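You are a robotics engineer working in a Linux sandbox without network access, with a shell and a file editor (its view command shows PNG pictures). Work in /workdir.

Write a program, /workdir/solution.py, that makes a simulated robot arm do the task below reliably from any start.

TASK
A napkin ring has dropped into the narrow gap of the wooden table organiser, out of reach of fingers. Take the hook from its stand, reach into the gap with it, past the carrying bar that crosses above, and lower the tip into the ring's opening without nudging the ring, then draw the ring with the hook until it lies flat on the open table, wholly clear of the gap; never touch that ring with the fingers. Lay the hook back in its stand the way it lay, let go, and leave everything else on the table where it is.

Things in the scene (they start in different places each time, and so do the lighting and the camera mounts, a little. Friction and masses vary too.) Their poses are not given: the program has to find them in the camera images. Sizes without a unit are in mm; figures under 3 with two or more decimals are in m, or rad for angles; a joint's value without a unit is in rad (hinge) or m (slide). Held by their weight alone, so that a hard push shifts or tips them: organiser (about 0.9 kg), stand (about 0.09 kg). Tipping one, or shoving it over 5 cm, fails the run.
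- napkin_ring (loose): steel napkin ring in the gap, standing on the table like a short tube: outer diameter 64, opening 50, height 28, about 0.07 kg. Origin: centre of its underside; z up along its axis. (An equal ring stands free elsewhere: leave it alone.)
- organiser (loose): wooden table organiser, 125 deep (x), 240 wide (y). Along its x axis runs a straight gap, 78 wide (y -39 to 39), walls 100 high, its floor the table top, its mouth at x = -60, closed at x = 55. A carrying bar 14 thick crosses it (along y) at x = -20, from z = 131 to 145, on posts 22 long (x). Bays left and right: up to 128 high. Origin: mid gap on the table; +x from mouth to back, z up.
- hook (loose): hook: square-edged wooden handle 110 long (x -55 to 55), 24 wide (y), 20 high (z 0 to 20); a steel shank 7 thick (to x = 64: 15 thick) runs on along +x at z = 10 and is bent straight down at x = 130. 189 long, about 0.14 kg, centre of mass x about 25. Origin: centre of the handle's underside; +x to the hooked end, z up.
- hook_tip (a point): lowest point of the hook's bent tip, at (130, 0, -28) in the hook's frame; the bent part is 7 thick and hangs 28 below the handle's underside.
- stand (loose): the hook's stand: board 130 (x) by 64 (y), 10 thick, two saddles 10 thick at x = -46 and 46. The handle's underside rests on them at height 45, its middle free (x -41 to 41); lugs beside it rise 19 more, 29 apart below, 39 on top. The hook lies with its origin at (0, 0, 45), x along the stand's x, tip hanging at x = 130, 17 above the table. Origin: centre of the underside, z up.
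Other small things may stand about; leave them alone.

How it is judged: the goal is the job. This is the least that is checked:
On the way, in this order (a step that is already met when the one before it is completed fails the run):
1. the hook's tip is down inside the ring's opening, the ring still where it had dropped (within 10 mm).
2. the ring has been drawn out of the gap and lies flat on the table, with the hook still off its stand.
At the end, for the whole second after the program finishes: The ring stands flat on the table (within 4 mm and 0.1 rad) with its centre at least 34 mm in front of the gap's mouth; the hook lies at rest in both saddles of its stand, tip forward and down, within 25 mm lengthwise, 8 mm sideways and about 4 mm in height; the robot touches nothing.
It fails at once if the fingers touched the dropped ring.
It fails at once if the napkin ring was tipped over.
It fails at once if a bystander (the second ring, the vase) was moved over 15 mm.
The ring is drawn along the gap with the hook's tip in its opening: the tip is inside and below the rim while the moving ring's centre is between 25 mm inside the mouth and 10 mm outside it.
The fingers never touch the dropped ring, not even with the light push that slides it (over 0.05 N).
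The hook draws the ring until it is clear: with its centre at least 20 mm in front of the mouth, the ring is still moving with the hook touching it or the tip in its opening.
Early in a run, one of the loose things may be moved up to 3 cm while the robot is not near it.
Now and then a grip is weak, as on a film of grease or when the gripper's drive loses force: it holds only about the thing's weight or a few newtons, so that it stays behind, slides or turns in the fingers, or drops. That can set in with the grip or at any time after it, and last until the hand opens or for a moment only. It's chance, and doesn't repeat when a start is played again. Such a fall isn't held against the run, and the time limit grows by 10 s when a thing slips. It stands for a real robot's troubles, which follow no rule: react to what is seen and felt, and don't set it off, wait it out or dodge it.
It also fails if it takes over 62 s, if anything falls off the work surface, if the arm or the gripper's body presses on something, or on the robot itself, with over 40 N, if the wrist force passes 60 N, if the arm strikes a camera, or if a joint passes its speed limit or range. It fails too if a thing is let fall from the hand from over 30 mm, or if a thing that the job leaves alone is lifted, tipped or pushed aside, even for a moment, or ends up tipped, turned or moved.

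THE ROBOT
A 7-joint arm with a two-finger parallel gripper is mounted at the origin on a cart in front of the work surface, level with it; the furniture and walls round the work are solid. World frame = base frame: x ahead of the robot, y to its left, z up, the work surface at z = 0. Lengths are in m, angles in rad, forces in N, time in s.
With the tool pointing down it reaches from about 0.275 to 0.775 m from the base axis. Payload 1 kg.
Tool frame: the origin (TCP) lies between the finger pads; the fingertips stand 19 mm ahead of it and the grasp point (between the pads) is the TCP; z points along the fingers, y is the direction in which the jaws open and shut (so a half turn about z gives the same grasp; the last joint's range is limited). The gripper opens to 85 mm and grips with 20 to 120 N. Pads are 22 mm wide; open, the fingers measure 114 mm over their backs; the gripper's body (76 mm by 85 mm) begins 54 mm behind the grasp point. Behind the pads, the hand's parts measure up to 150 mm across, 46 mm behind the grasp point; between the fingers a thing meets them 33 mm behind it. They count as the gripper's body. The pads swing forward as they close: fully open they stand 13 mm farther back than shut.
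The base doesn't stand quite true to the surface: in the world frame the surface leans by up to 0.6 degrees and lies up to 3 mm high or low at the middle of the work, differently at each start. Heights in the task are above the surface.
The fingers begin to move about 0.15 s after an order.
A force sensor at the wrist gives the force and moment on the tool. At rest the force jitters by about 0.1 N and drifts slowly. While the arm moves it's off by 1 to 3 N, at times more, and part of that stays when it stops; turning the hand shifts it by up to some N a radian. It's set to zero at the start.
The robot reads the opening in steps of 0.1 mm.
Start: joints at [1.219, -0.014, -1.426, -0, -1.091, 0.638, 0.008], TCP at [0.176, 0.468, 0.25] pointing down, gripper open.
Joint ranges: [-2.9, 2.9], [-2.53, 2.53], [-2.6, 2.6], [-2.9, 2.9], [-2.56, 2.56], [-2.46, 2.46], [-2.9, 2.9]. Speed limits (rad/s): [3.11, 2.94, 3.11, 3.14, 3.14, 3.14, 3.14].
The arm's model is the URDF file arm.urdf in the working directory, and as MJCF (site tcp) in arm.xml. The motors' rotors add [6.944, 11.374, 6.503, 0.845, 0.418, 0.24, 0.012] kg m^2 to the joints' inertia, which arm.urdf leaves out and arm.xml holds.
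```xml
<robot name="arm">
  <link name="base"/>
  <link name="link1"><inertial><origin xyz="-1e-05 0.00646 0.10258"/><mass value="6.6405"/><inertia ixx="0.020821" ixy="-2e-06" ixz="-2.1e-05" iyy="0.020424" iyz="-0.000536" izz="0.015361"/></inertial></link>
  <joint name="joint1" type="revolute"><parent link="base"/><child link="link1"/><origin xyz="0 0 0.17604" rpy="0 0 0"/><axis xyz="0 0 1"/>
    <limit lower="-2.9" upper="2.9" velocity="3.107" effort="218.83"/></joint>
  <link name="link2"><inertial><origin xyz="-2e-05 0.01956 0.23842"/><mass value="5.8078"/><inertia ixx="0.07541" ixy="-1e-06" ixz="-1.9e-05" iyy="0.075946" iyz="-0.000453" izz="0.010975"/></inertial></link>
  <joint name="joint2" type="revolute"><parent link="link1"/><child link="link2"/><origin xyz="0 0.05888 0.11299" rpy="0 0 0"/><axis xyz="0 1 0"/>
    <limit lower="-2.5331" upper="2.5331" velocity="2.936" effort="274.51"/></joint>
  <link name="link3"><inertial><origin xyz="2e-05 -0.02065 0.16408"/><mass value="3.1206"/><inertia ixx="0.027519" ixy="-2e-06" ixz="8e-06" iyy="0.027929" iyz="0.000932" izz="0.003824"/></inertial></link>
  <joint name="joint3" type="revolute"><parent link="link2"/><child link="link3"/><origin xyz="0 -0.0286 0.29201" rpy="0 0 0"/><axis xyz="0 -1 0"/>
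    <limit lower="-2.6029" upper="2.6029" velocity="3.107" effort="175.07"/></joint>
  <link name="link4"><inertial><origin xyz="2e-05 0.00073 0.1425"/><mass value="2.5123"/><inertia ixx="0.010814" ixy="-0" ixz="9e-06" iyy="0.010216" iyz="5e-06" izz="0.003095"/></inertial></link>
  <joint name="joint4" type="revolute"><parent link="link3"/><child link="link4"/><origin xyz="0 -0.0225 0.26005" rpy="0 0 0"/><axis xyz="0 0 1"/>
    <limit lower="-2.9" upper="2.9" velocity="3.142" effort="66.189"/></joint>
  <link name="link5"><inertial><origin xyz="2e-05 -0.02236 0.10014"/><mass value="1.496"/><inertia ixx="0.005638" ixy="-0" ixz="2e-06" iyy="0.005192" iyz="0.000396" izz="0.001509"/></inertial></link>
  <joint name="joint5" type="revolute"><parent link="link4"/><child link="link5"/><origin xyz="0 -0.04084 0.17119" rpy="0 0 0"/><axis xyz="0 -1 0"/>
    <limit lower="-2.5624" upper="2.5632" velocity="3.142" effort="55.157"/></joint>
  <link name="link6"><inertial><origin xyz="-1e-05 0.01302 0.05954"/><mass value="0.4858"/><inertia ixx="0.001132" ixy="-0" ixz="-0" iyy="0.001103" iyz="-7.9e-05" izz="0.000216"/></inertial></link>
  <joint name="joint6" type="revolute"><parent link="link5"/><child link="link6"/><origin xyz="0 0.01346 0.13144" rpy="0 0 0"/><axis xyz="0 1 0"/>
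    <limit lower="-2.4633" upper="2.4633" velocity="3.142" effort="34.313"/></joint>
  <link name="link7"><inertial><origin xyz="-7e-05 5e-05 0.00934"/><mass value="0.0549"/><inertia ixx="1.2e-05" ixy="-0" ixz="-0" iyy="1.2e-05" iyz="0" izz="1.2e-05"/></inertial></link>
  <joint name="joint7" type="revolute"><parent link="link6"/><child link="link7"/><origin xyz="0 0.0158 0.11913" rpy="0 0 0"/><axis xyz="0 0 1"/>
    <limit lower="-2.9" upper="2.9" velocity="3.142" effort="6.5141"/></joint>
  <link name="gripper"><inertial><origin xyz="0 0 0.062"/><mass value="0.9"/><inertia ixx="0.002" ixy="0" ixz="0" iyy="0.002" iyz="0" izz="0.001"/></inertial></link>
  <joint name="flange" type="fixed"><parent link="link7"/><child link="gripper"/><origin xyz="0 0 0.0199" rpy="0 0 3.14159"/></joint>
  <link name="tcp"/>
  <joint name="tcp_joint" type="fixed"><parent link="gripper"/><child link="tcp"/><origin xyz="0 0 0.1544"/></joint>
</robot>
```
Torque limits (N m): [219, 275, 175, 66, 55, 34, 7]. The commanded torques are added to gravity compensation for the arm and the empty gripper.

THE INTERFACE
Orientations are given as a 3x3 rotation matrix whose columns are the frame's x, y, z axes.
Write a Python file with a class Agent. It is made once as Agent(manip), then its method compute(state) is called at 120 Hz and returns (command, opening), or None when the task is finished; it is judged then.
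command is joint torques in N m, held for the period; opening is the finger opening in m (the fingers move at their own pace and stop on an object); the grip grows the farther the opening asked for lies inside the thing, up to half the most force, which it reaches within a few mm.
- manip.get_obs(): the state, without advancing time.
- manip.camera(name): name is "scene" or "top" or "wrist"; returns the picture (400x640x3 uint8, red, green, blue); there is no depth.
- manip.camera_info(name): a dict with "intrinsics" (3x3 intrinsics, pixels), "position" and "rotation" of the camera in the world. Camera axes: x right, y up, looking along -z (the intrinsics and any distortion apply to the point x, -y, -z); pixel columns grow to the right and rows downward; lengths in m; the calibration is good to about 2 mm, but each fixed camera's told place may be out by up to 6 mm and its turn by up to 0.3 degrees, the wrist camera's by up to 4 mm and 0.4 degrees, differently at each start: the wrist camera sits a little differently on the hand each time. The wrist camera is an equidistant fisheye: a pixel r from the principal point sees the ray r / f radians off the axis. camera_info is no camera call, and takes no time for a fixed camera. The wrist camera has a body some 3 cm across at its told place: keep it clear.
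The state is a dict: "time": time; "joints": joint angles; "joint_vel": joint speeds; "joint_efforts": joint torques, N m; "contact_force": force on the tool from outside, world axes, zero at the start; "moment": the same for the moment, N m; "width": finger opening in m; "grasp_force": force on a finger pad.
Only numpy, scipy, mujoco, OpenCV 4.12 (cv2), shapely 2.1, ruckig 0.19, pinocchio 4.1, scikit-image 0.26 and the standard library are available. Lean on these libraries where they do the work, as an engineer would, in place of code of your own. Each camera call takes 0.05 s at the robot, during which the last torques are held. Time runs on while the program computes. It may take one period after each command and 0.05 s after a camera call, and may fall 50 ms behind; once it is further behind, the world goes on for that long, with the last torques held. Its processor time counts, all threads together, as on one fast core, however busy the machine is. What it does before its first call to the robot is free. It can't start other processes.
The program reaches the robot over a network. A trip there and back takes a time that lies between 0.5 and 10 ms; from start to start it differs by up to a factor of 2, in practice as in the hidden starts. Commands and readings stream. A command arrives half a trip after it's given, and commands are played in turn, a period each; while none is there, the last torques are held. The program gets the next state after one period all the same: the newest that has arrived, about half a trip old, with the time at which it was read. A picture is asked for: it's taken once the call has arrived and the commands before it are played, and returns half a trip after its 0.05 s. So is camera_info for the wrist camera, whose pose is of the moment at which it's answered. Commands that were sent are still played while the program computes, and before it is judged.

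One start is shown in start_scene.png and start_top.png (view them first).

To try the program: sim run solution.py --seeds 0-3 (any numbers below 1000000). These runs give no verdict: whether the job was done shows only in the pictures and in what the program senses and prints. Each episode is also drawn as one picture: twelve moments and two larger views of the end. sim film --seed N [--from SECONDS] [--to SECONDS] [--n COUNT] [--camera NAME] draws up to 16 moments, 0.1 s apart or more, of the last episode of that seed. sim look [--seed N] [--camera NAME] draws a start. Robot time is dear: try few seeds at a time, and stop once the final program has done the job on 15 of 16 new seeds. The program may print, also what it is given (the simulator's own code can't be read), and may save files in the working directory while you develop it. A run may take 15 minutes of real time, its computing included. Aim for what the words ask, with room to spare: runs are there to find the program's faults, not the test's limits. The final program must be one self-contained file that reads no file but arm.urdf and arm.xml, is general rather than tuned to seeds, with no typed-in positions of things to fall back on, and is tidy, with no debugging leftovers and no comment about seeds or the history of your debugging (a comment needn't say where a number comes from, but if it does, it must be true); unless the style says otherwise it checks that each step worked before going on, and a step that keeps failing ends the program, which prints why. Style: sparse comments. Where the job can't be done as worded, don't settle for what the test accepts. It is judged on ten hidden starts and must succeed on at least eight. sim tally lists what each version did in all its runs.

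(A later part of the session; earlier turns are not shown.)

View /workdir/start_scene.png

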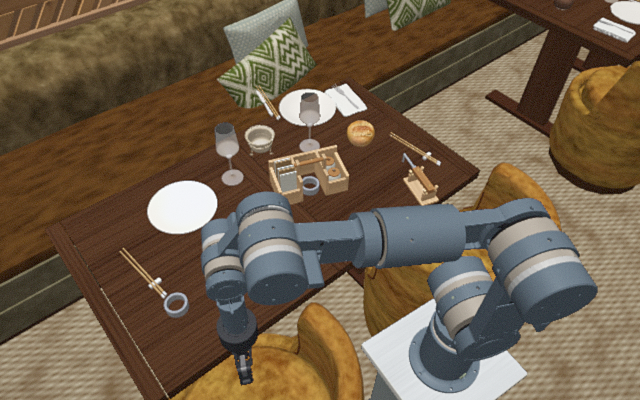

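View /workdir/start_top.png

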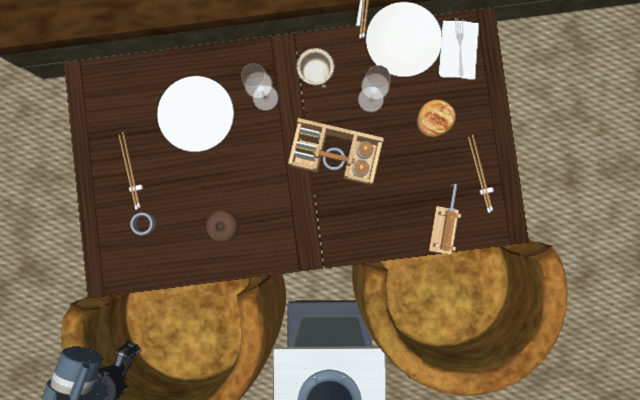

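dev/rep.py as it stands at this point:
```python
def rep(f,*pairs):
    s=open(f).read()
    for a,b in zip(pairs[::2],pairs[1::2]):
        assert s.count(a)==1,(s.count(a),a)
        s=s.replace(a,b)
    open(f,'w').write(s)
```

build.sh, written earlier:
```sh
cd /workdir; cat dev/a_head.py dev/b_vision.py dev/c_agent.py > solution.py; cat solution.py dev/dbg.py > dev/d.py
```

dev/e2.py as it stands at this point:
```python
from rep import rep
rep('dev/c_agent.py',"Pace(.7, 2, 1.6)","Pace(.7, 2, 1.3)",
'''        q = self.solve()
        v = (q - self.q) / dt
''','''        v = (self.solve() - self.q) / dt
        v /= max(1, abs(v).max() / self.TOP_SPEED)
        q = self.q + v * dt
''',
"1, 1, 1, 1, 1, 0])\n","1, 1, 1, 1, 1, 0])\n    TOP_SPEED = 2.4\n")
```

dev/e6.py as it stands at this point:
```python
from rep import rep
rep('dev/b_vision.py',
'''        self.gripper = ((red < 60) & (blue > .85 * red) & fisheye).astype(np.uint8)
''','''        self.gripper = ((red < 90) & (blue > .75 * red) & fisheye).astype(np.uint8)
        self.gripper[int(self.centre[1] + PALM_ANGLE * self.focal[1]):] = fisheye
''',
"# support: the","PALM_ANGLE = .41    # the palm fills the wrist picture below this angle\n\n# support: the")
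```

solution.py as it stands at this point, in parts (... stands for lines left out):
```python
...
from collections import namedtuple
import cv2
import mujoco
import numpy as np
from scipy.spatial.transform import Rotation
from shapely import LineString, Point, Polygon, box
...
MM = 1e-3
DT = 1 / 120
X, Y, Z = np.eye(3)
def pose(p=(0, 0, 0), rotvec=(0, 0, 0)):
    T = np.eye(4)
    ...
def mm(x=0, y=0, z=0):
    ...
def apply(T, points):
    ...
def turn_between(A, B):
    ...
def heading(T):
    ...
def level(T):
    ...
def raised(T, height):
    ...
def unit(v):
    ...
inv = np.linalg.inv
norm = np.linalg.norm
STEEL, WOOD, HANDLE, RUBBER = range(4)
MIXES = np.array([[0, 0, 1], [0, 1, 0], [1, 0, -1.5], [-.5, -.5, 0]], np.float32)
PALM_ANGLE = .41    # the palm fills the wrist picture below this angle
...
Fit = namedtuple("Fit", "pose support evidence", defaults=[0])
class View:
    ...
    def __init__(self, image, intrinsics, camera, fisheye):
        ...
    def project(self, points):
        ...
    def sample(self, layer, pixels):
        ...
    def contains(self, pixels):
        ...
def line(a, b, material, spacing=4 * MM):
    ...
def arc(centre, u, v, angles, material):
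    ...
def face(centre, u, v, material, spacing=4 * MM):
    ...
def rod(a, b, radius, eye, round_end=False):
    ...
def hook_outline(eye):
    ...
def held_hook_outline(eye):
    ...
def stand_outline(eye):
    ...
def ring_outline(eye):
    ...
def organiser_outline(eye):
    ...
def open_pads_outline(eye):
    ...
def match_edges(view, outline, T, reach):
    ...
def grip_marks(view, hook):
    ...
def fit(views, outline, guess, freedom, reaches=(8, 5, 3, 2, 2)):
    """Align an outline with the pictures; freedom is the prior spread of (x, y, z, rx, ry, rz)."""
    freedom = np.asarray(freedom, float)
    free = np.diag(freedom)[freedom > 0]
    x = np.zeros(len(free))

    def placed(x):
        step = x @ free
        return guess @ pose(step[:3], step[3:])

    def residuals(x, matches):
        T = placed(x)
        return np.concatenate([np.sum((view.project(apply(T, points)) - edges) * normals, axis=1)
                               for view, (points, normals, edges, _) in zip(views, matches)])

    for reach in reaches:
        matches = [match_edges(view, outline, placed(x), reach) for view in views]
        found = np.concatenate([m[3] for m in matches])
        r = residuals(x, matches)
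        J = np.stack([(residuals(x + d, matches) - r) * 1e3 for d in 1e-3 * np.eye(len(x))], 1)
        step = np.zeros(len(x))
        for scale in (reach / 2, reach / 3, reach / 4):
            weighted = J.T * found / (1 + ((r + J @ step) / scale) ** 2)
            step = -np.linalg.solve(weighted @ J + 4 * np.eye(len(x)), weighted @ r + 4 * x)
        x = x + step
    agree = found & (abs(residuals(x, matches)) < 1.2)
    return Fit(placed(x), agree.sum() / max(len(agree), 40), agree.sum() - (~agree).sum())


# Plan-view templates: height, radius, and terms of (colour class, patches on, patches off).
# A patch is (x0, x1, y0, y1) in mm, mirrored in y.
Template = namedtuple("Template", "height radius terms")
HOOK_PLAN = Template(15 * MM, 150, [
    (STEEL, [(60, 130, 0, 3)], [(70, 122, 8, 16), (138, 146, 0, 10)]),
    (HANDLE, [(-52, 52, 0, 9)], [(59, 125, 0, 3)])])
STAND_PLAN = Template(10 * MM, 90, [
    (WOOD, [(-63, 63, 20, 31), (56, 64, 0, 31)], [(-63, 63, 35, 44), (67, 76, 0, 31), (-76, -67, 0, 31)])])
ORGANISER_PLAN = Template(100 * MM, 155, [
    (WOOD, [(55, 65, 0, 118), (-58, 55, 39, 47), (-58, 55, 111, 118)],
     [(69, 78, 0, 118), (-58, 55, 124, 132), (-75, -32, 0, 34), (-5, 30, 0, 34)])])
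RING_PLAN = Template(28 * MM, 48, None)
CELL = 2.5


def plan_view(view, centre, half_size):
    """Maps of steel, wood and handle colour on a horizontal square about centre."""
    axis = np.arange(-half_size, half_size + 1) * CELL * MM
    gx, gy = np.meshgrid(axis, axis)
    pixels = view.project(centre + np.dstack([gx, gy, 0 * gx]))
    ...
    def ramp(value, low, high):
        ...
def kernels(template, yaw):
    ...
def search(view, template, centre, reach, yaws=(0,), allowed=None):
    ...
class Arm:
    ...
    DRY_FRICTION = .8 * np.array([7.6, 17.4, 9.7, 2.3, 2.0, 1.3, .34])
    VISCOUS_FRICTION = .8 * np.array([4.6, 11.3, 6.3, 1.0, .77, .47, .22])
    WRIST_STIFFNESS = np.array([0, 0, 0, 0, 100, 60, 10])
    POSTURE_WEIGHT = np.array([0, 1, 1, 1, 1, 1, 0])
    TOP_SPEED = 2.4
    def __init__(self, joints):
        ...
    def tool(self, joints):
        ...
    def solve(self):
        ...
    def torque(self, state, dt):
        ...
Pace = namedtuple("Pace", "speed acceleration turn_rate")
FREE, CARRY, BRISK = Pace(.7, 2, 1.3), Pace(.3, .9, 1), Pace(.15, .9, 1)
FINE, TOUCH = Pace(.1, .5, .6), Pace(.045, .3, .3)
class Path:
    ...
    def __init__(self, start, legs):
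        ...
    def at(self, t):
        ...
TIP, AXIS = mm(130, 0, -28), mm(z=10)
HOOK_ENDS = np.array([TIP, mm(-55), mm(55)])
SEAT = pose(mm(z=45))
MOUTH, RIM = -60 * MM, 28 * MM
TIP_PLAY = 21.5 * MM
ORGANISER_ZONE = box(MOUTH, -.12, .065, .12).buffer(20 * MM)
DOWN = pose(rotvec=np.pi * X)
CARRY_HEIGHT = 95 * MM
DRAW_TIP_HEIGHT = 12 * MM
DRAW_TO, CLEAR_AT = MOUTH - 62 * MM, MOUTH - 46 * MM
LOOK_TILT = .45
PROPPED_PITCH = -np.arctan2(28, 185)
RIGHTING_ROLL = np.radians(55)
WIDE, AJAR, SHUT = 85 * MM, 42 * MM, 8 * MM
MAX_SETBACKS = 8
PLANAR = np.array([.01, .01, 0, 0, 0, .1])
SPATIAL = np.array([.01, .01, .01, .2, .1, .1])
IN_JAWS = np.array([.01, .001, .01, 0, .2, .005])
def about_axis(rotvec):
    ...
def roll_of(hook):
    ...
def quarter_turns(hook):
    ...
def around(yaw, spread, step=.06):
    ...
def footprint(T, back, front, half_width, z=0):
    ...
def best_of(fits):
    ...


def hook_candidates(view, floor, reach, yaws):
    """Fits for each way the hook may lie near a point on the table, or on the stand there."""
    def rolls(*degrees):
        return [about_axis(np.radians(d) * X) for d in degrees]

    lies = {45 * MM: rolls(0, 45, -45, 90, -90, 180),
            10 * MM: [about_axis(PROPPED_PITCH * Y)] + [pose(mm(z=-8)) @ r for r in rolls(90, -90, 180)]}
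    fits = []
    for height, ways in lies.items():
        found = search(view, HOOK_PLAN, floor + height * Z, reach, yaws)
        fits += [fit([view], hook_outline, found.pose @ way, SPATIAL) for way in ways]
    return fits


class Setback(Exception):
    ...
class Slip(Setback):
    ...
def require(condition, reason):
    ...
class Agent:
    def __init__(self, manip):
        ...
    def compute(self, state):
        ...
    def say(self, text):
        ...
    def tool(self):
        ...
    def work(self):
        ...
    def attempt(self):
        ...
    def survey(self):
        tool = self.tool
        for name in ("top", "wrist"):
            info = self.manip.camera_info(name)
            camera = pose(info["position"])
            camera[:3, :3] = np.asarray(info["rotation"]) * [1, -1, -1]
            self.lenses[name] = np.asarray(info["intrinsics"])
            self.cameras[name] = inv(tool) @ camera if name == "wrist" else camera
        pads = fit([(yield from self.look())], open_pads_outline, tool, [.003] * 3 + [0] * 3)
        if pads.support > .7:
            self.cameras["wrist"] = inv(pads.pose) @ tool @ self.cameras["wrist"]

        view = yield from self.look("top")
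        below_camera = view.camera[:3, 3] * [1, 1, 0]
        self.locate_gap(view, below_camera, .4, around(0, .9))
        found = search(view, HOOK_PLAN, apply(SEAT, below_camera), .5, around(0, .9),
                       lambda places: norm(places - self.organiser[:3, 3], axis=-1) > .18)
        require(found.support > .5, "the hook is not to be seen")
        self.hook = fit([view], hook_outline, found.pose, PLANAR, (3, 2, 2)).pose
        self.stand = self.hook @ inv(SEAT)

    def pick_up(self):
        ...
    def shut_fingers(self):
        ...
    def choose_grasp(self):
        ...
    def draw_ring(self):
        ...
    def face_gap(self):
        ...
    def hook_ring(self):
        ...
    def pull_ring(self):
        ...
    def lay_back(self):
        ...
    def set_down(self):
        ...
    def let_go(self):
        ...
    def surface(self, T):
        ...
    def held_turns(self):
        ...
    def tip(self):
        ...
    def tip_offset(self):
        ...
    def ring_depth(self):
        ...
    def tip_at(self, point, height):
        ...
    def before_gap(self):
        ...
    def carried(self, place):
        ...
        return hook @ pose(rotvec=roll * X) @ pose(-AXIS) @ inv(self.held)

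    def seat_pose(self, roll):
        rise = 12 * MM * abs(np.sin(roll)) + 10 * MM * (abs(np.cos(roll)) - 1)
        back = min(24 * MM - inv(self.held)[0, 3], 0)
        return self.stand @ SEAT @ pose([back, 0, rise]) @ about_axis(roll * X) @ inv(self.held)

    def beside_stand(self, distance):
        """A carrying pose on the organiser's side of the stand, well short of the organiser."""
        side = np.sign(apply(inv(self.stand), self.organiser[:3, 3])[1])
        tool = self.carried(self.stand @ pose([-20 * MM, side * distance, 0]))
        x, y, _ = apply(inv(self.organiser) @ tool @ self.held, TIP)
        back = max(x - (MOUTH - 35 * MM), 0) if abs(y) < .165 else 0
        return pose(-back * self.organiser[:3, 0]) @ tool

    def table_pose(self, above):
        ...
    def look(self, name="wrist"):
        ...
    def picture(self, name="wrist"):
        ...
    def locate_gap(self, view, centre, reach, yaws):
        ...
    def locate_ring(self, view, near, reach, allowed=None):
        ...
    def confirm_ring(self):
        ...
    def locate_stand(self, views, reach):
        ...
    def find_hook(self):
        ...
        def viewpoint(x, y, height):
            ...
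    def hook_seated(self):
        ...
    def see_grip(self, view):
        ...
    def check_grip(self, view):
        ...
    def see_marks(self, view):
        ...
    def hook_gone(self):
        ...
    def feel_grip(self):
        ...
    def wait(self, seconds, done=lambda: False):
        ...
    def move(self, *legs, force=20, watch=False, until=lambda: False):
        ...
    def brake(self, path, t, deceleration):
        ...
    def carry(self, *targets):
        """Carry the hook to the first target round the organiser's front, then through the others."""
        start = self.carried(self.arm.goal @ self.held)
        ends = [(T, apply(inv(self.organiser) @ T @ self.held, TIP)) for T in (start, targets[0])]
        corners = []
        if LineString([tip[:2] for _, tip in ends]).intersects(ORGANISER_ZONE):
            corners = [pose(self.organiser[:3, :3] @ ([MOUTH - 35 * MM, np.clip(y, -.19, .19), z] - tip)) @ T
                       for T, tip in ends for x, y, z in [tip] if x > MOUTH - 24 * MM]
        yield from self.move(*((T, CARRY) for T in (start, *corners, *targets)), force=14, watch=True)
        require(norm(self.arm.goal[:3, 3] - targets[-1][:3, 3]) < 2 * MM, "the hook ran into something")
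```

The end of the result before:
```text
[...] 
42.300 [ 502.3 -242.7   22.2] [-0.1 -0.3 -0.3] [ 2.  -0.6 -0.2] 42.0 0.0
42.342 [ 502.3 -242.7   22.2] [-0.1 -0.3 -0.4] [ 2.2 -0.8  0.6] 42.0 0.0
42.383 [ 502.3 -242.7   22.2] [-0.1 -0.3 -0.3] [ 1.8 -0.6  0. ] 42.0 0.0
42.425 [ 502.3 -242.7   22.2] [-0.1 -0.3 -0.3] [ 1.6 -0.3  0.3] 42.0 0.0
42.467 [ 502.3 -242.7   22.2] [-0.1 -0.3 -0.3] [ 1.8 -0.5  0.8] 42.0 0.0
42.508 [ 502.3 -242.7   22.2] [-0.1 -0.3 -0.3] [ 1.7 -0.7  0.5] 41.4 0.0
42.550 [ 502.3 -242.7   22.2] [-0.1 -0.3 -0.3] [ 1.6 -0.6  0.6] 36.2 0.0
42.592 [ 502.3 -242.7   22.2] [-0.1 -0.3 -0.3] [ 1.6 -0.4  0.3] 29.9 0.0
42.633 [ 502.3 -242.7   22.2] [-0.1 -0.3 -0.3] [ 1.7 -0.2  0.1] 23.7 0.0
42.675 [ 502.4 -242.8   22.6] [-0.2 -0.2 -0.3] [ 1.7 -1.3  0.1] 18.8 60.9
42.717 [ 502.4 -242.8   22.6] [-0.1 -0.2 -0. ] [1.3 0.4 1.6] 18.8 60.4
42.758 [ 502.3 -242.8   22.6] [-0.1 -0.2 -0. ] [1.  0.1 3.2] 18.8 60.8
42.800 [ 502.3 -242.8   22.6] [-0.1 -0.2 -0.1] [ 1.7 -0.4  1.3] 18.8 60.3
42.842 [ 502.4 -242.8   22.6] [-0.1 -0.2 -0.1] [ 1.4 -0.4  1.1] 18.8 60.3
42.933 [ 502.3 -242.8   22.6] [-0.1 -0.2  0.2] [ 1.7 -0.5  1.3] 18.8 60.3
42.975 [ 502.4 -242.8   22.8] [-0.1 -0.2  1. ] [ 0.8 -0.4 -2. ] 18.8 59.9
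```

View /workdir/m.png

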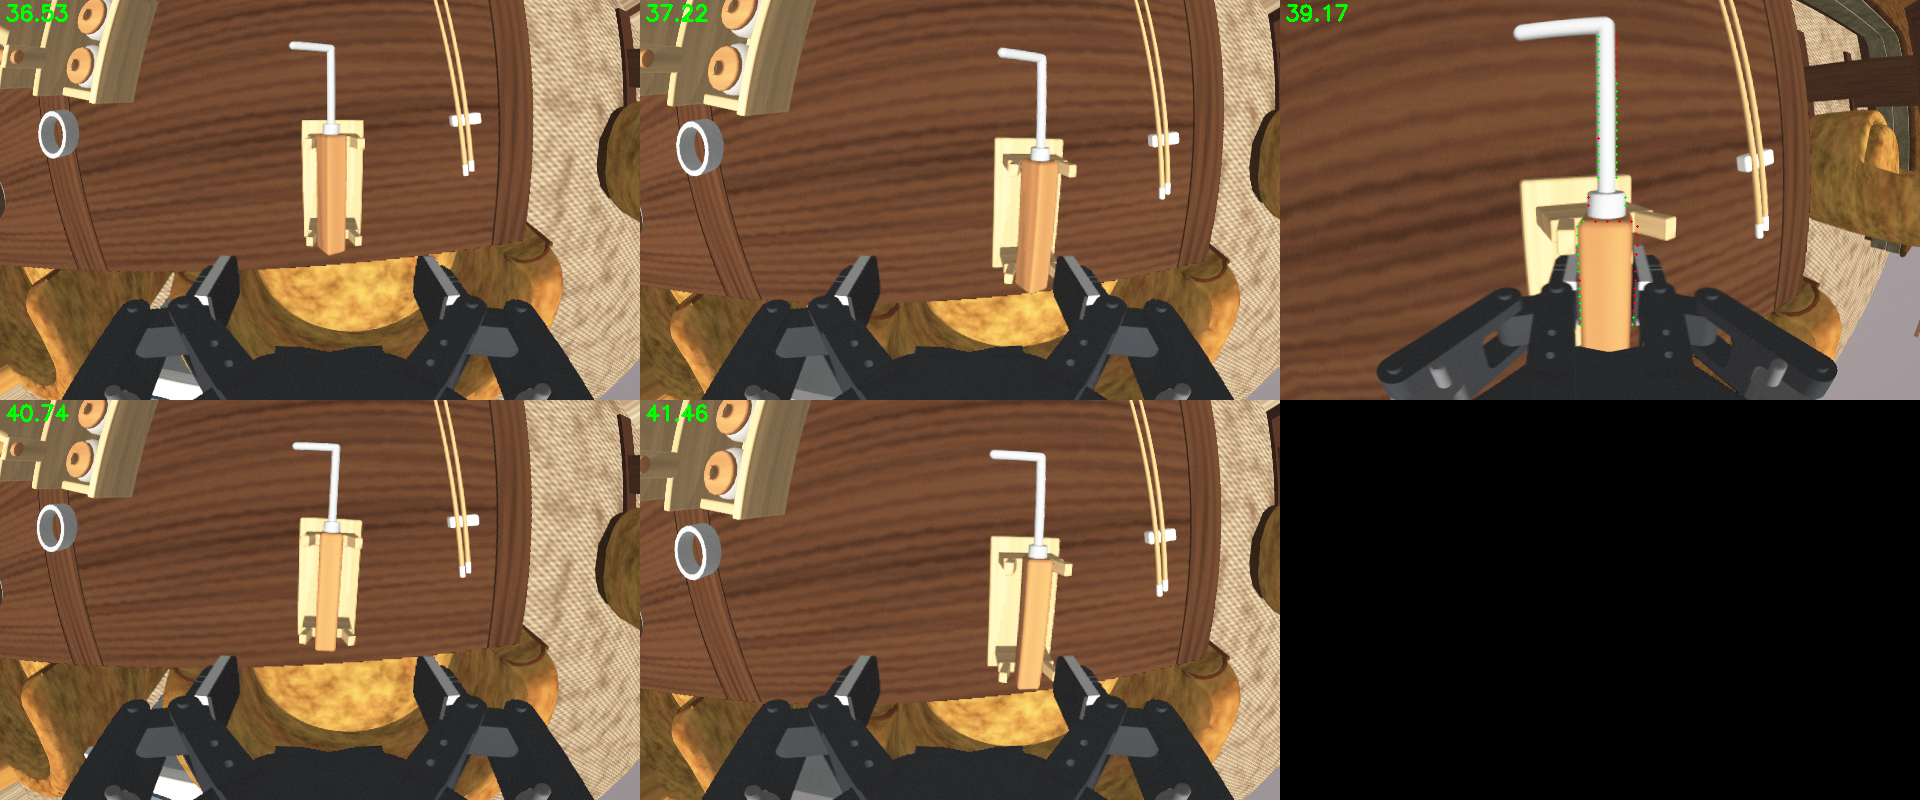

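```bash
cd /workdir; cat > dev/e10.py <<'E'
from rep import rep
rep('dev/c_agent.py',"rolls(0, 45, -45, 90, -90, 180)","rolls(0, 45, -45, 90, -90, 125, -125, 180)",
'''            corners = [pose(self.organiser[:3, :3] @ ([MOUTH - 35 * MM, np.clip(y, -.19, .19), z] - tip)) @ T
                       for T, tip in ends for x, y, z in [tip] if x > MOUTH - 24 * MM]
''','''            for T, tip in ends:
                if tip[0] > MOUTH - 24 * MM:
                    corner = np.array([MOUTH - 35 * MM, np.clip(tip[1], -.19, .19), tip[2]])
                    corners.append(pose(self.organiser[:3, :3] @ (corner - tip)) @ T)
''',
'''    def beside_stand(''','''    def beside_stand(''',
'''        require(found.support > .5, "the hook is not to be seen")''','''        require(found.support > .5, "the hook is not to be seen from overhead")''')
rep('dev/b_vision.py','''    (WOOD, [(-63, 63, 20, 31), (56, 64, 0, 31)], [(-63, 63, 35, 44), (67, 76, 0, 31), (-76, -67, 0, 31)])])''',
'''    (WOOD, [(-63, 63, 20, 31), (56, 64, 0, 31)],
     [(-63, 63, 35, 44), (67, 76, 0, 31), (-76, -67, 0, 31)])])''',
"CELL = 2.5\n","CELL = 2.5    # mm\n")
E
PYTHONPATH=dev python dev/e10.py; sh dev/build.sh; awk 'length>110' solution.py; wc -l solution.py; grep -n "#" solution.py; sim run solution.py --seeds 100-107 | grep -v drawn
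```

```text
959 solution.py
17:# ---------------------------------------------------------------- poses
58:# ---------------------------------------------------------------- vision
60:# Colour mixes in which each material is brighter than what surrounds it.
64:PALM_ANGLE = .41    # the palm fills the wrist picture below this angle
66:# support: the share of a model that is seen; evidence: its points seen less those missed.
95:# An outline is rows of (point, tangent, material) with the material on the tangent's left.
231:# Plan-view templates: height, radius, and terms of (colour class, patches on, patches off).
232:# A patch is (x0, x1, y0, y1) in mm, mirrored in y.
244:CELL = 2.5    # mm
297:# ---------------------------------------------------------------- arm
381:# ---------------------------------------------------------------- task
469:        self.held = None               # the hook's pose in the tool frame, while it is held
470:        self.grip = self.marks = None  # how the hook looked in the jaws when they shut
492:    # ---- the job
519:                # This grip fits neither the gap nor the stand: change it on the open table.
562:        # Shutting the jaws centres the handle and squares it to the pads.
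624:        # Tilted up, the wrist camera sees the ring from outside the gap.
636:        # Aiming short in a deep-lying ring keeps the hand off the organiser.
678:        # A hook picked up off its side is laid in aslant, and the saddles roll it upright.
714:            # If only one end has landed, pressing on turns the hook flat in the fingers.
726:    # ---- where to put the tool
791:    # ---- seeing
911:    # ---- moving
seed 100: ran (23.71 s, 0.84 s of it while the program computed)
  peaks (forces smoothed over 0.04 s; joint_speed as a share of its limit): {'wrist_N': 7.65, 'joint_speed': 0.64}
  printed:
     22.4 s: done: the ring is clear of the gap and the hook lies in its stand
seed 101: ran (22.33 s, 0.68 s of it while the program computed)
  peaks (forces smoothed over 0.04 s; joint_speed as a share of its limit): {'wrist_N': 5.03, 'joint_speed': 0.35}
  printed:
     21.0 s: done: the ring is clear of the gap and the hook lies in its stand
seed 102: ran (21.57 s, 0.77 s of it while the program computed)
  peaks (forces smoothed over 0.04 s; joint_speed as a share of its limit): {'wrist_N': 7.05, 'joint_speed': 0.35}
  printed:
     20.2 s: done: the ring is clear of the gap and the hook lies in its stand
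seed 103: ran (22.16 s, 0.77 s of it while the program computed)
  peaks (forces smoothed over 0.04 s; joint_speed as a share of its limit): {'wrist_N': 7.12, 'joint_speed': 0.64}
  printed:
     20.8 s: done: the ring is clear of the gap and the hook lies in its stand
seed 104: ran (23.2 s, 0.84 s of it while the program computed)
  peaks (forces smoothed over 0.04 s; joint_speed as a share of its limit): {'wrist_N': 6.06, 'joint_speed': 0.67}
  printed:
     21.9 s: done: the ring is clear of the gap and the hook lies in its stand
seed 105: ran (21.39 s, 0.72 s of it while the program computed)
  peaks (forces smoothed over 0.04 s; joint_speed as a share of its limit): {'wrist_N': 5.28, 'joint_speed': 0.34}
  printed:
     20.0 s: done: the ring is clear of the gap and the hook lies in its stand
seed 106: ran (22.55 s, 0.81 s of it while the program computed)
  peaks (forces smoothed over 0.04 s; joint_speed as a share of its limit): {'wrist_N': 6.91, 'joint_speed': 0.64}
  printed:
     21.2 s: done: the ring is clear of the gap and the hook lies in its stand
seed 107: ran (22.5 s, 0.97 s of it while the program computed)
  peaks (forces smoothed over 0.04 s; joint_speed as a share of its limit): {'wrist_N': 7.37, 'joint_speed': 0.34}
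  printed:
     21.1 s: done: the ring is clear of the gap and the hook lies in its stand
8 run
```

```bash
cd /workdir; sim run solution.py --seeds 108-115 | grep -v drawn; python - <<'E'
import cv2,glob,numpy as np
for k,seeds in enumerate((range(100,108),range(108,116))):
    ims=[]
    for s in seeds:
        im=cv2.imread(sorted(glob.glob(f'pics/film_*_{s}.png'))[-1])[675:];im=cv2.resize(im,None,fx=.8,fy=.8,interpolation=cv2.INTER_AREA);cv2.putText(im,str(s),(200,30),0,1,(0,255,0),2);ims.append(im)
    cv2.imwrite(f'end{k}.png',np.vstack([np.hstack(ims[i:i+2]) for i in range(0,8,2)]))
E
```

View /workdir/end0.png

View /workdir/end1.png

```text
seed 108: ran (21.54 s, 0.78 s of it while the program computed)
  peaks (forces smoothed over 0.04 s; joint_speed as a share of its limit): {'wrist_N': 6.46, 'joint_speed': 0.34}
  printed:
     20.2 s: done: the ring is clear of the gap and the hook lies in its stand
seed 109: ran (23.35 s, 0.77 s of it while the program computed)
  peaks (forces smoothed over 0.04 s; joint_speed as a share of its limit): {'wrist_N': 8.8, 'joint_speed': 0.66}
  printed:
     22.0 s: done: the ring is clear of the gap and the hook lies in its stand
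seed 110: ran (22.66 s, 0.74 s of it while the program computed)
  peaks (forces smoothed over 0.04 s; joint_speed as a share of its limit): {'wrist_N': 7.0, 'joint_speed': 0.68}
  printed:
     21.3 s: done: the ring is clear of the gap and the hook lies in its stand
seed 111: ran (31.17 s, 1.04 s of it while the program computed)
  peaks (forces smoothed over 0.04 s; joint_speed as a share of its limit): {'wrist_N': 8.89, 'joint_speed': 0.66}
  printed:
      7.8 s: the grip on the hook has lost its force; gripping it anew
     29.8 s: done: the ring is clear of the gap and the hook lies in its stand
seed 112: ran (24.26 s, 0.82 s of it while the program computed)
  peaks (forces smoothed over 0.04 s; joint_speed as a share of its limit): {'wrist_N': 5.76, 'joint_speed': 0.68}
  printed:
     22.9 s: done: the ring is clear of the gap and the hook lies in its stand
seed 113: ran (23.78 s, 0.86 s of it while the program computed)
  peaks (forces smoothed over 0.04 s; joint_speed as a share of its limit): {'wrist_N': 7.59, 'joint_speed': 0.33}
  printed:
     22.4 s: done: the ring is clear of the gap and the hook lies in its stand
seed 114: ran (21.66 s, 0.8 s of it while the program computed)
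  peaks (forces smoothed over 0.04 s; joint_speed as a share of its limit): {'wrist_N': 7.12, 'joint_speed': 0.66}
  printed:
     20.3 s: done: the ring is clear of the gap and the hook lies in its stand
seed 115: ran (22.87 s, 0.73 s of it while the program computed)
  peaks (forces smoothed over 0.04 s; joint_speed as a share of its limit): {'wrist_N': 6.16, 'joint_speed': 0.34}
  printed:
     21.5 s: done: the ring is clear of the gap and the hook lies in its stand
8 run
```

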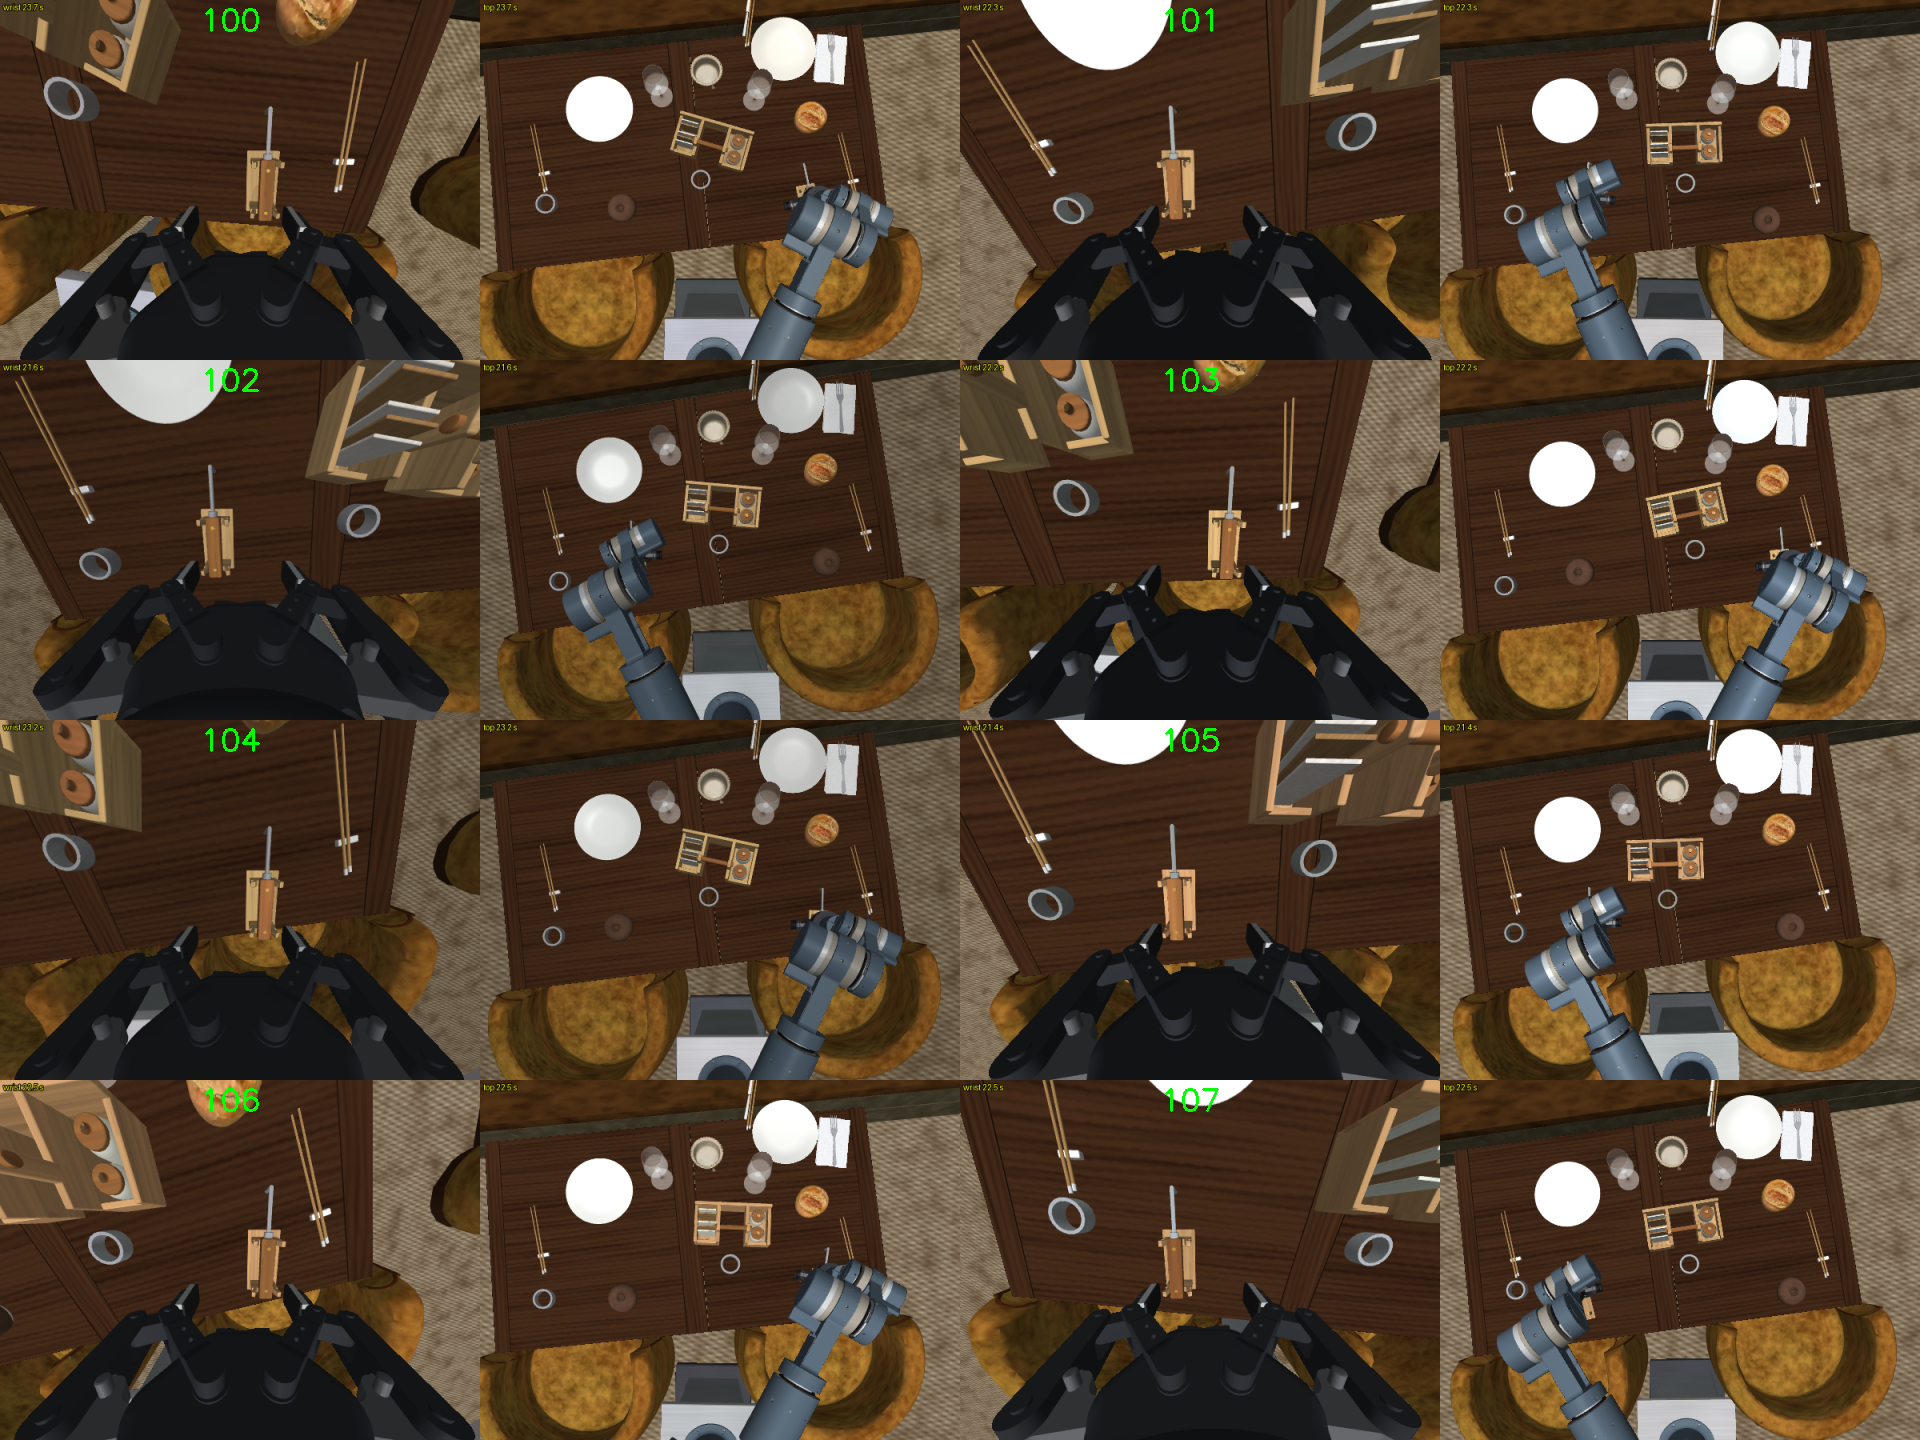

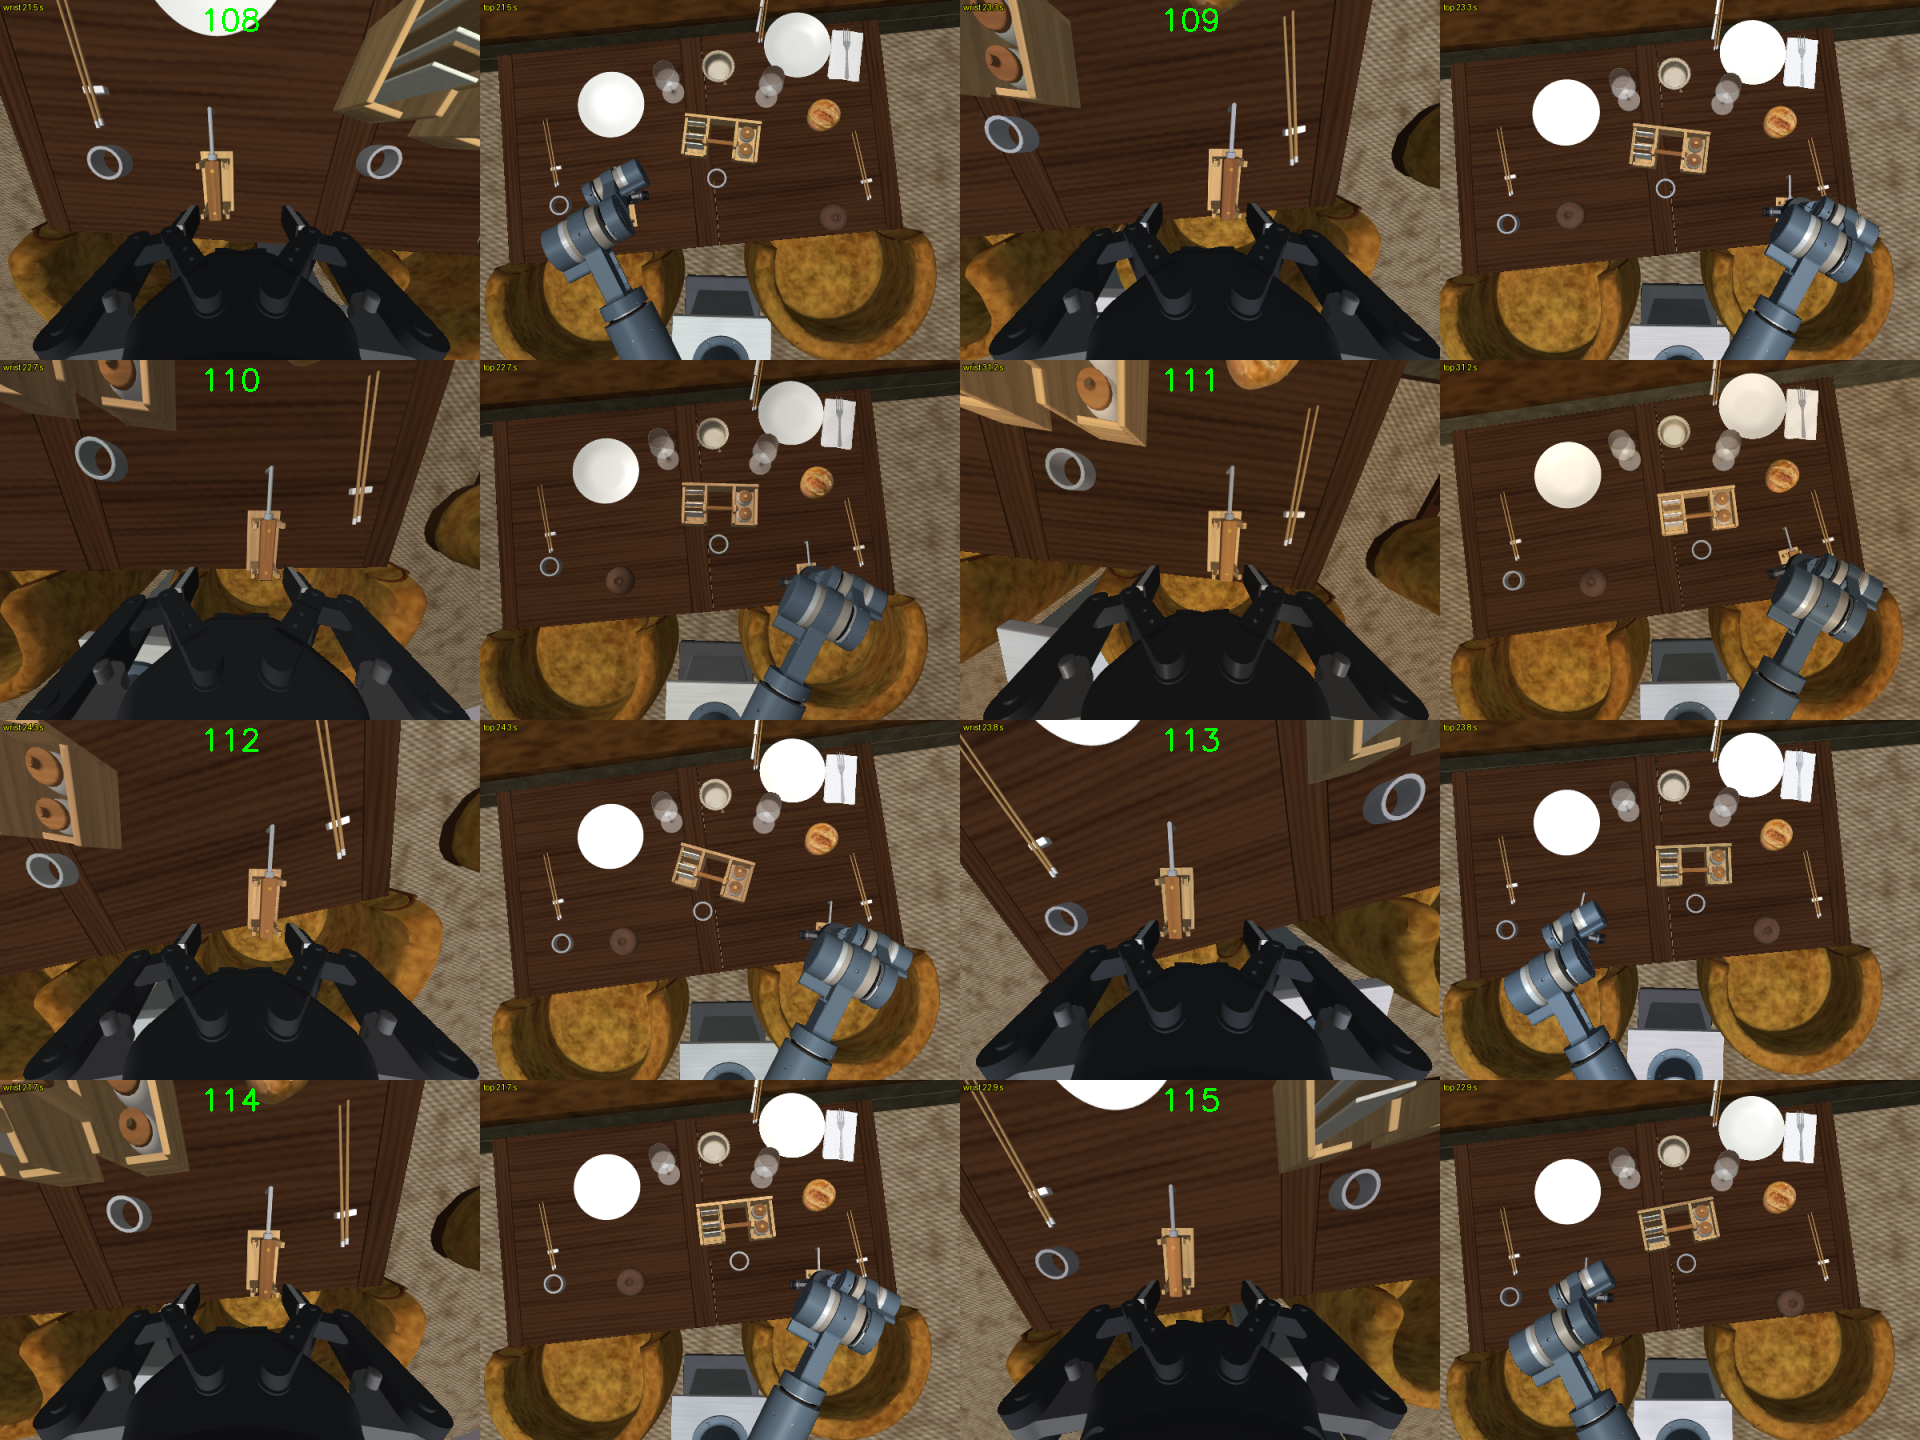

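```bash
cd /workdir; sim film --seed 111 --from 7.3 --to 13.3 --n 16 --camera wrist; sim tally; rm -rf data/run_* m.png m2.png __pycache__
```

```text
picture: /workdir/pics/part_2_111.png
versions 1-2: 2 runs
version 3, dev/p1.py: 1 runs, on seeds 0; peak wrist force 11 N, highest fall 0 mm, largest shift of a thing to be left alone 0 mm
version 4, dev/d.py: 1 runs, on seeds 5; peak wrist force 22 N, highest fall 0 mm, largest shift of a thing to be left alone 0 mm
version 5, dev/d.py: 4 runs, on seeds 1-4; peak wrist force 16 N, highest fall 1 mm, largest shift of a thing to be left alone 0 mm
version 6, dev/i1.py: 1 runs, on seeds 6; peak wrist force 30 N, highest fall 40 mm, largest shift of a thing to be left alone 0 mm
version 7, dev/i2.py: 1 runs, on seeds 7; peak wrist force 43 N, highest fall 36 mm, largest shift of a thing to be left alone 0 mm
version 8, dev/i3.py: 1 runs, on seeds 8; peak wrist force 9 N, highest fall 0 mm, largest shift of a thing to be left alone 0 mm
version 9, dev/i3.py: 1 runs, on seeds 9; peak wrist force 13 N, highest fall 38 mm, largest shift of a thing to be left alone 0 mm
version 10, dev/d.py: 6 runs, on seeds 10-15; peak wrist force 14 N, highest fall 0 mm, largest shift of a thing to be left alone 0 mm
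version 11, dev/i4.py: 1 runs, on seeds 16; peak wrist force 14 N, highest fall 1 mm, largest shift of a thing to be left alone 0 mm
version 12, dev/i5.py: 2 runs, on seeds 17-18; peak wrist force 60 N, highest fall 46 mm, largest shift of a thing to be left alone 0 mm
version 13, dev/i5.py: 2 runs, on seeds 17-18; peak wrist force 8 N, highest fall 40 mm, largest shift of a thing to be left alone 0 mm
version 14, solution.py as it stands: 16 runs, on seeds 100-115; peak wrist force 9 N, highest fall 0 mm, largest shift of a thing to be left alone 0 mm
```

View /workdir/pics/part_2_111.png

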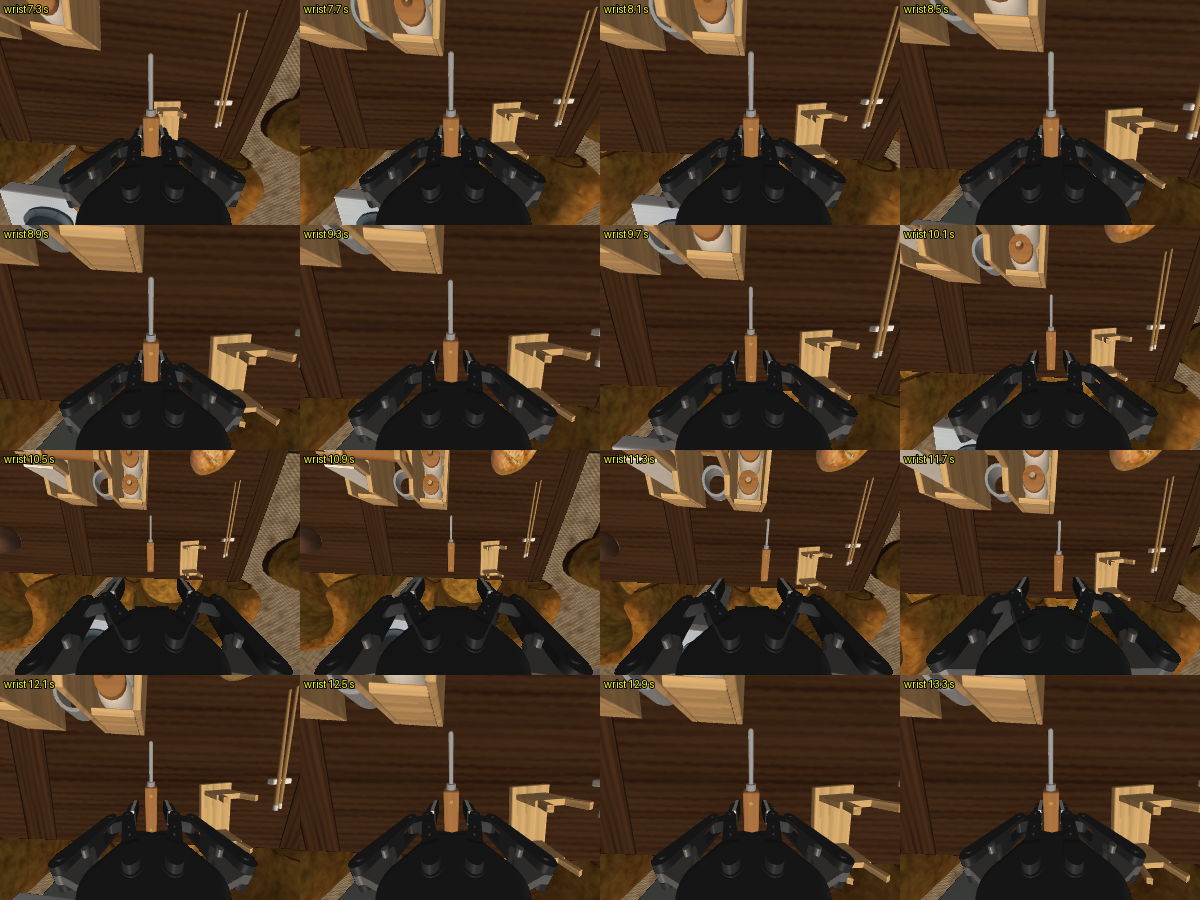

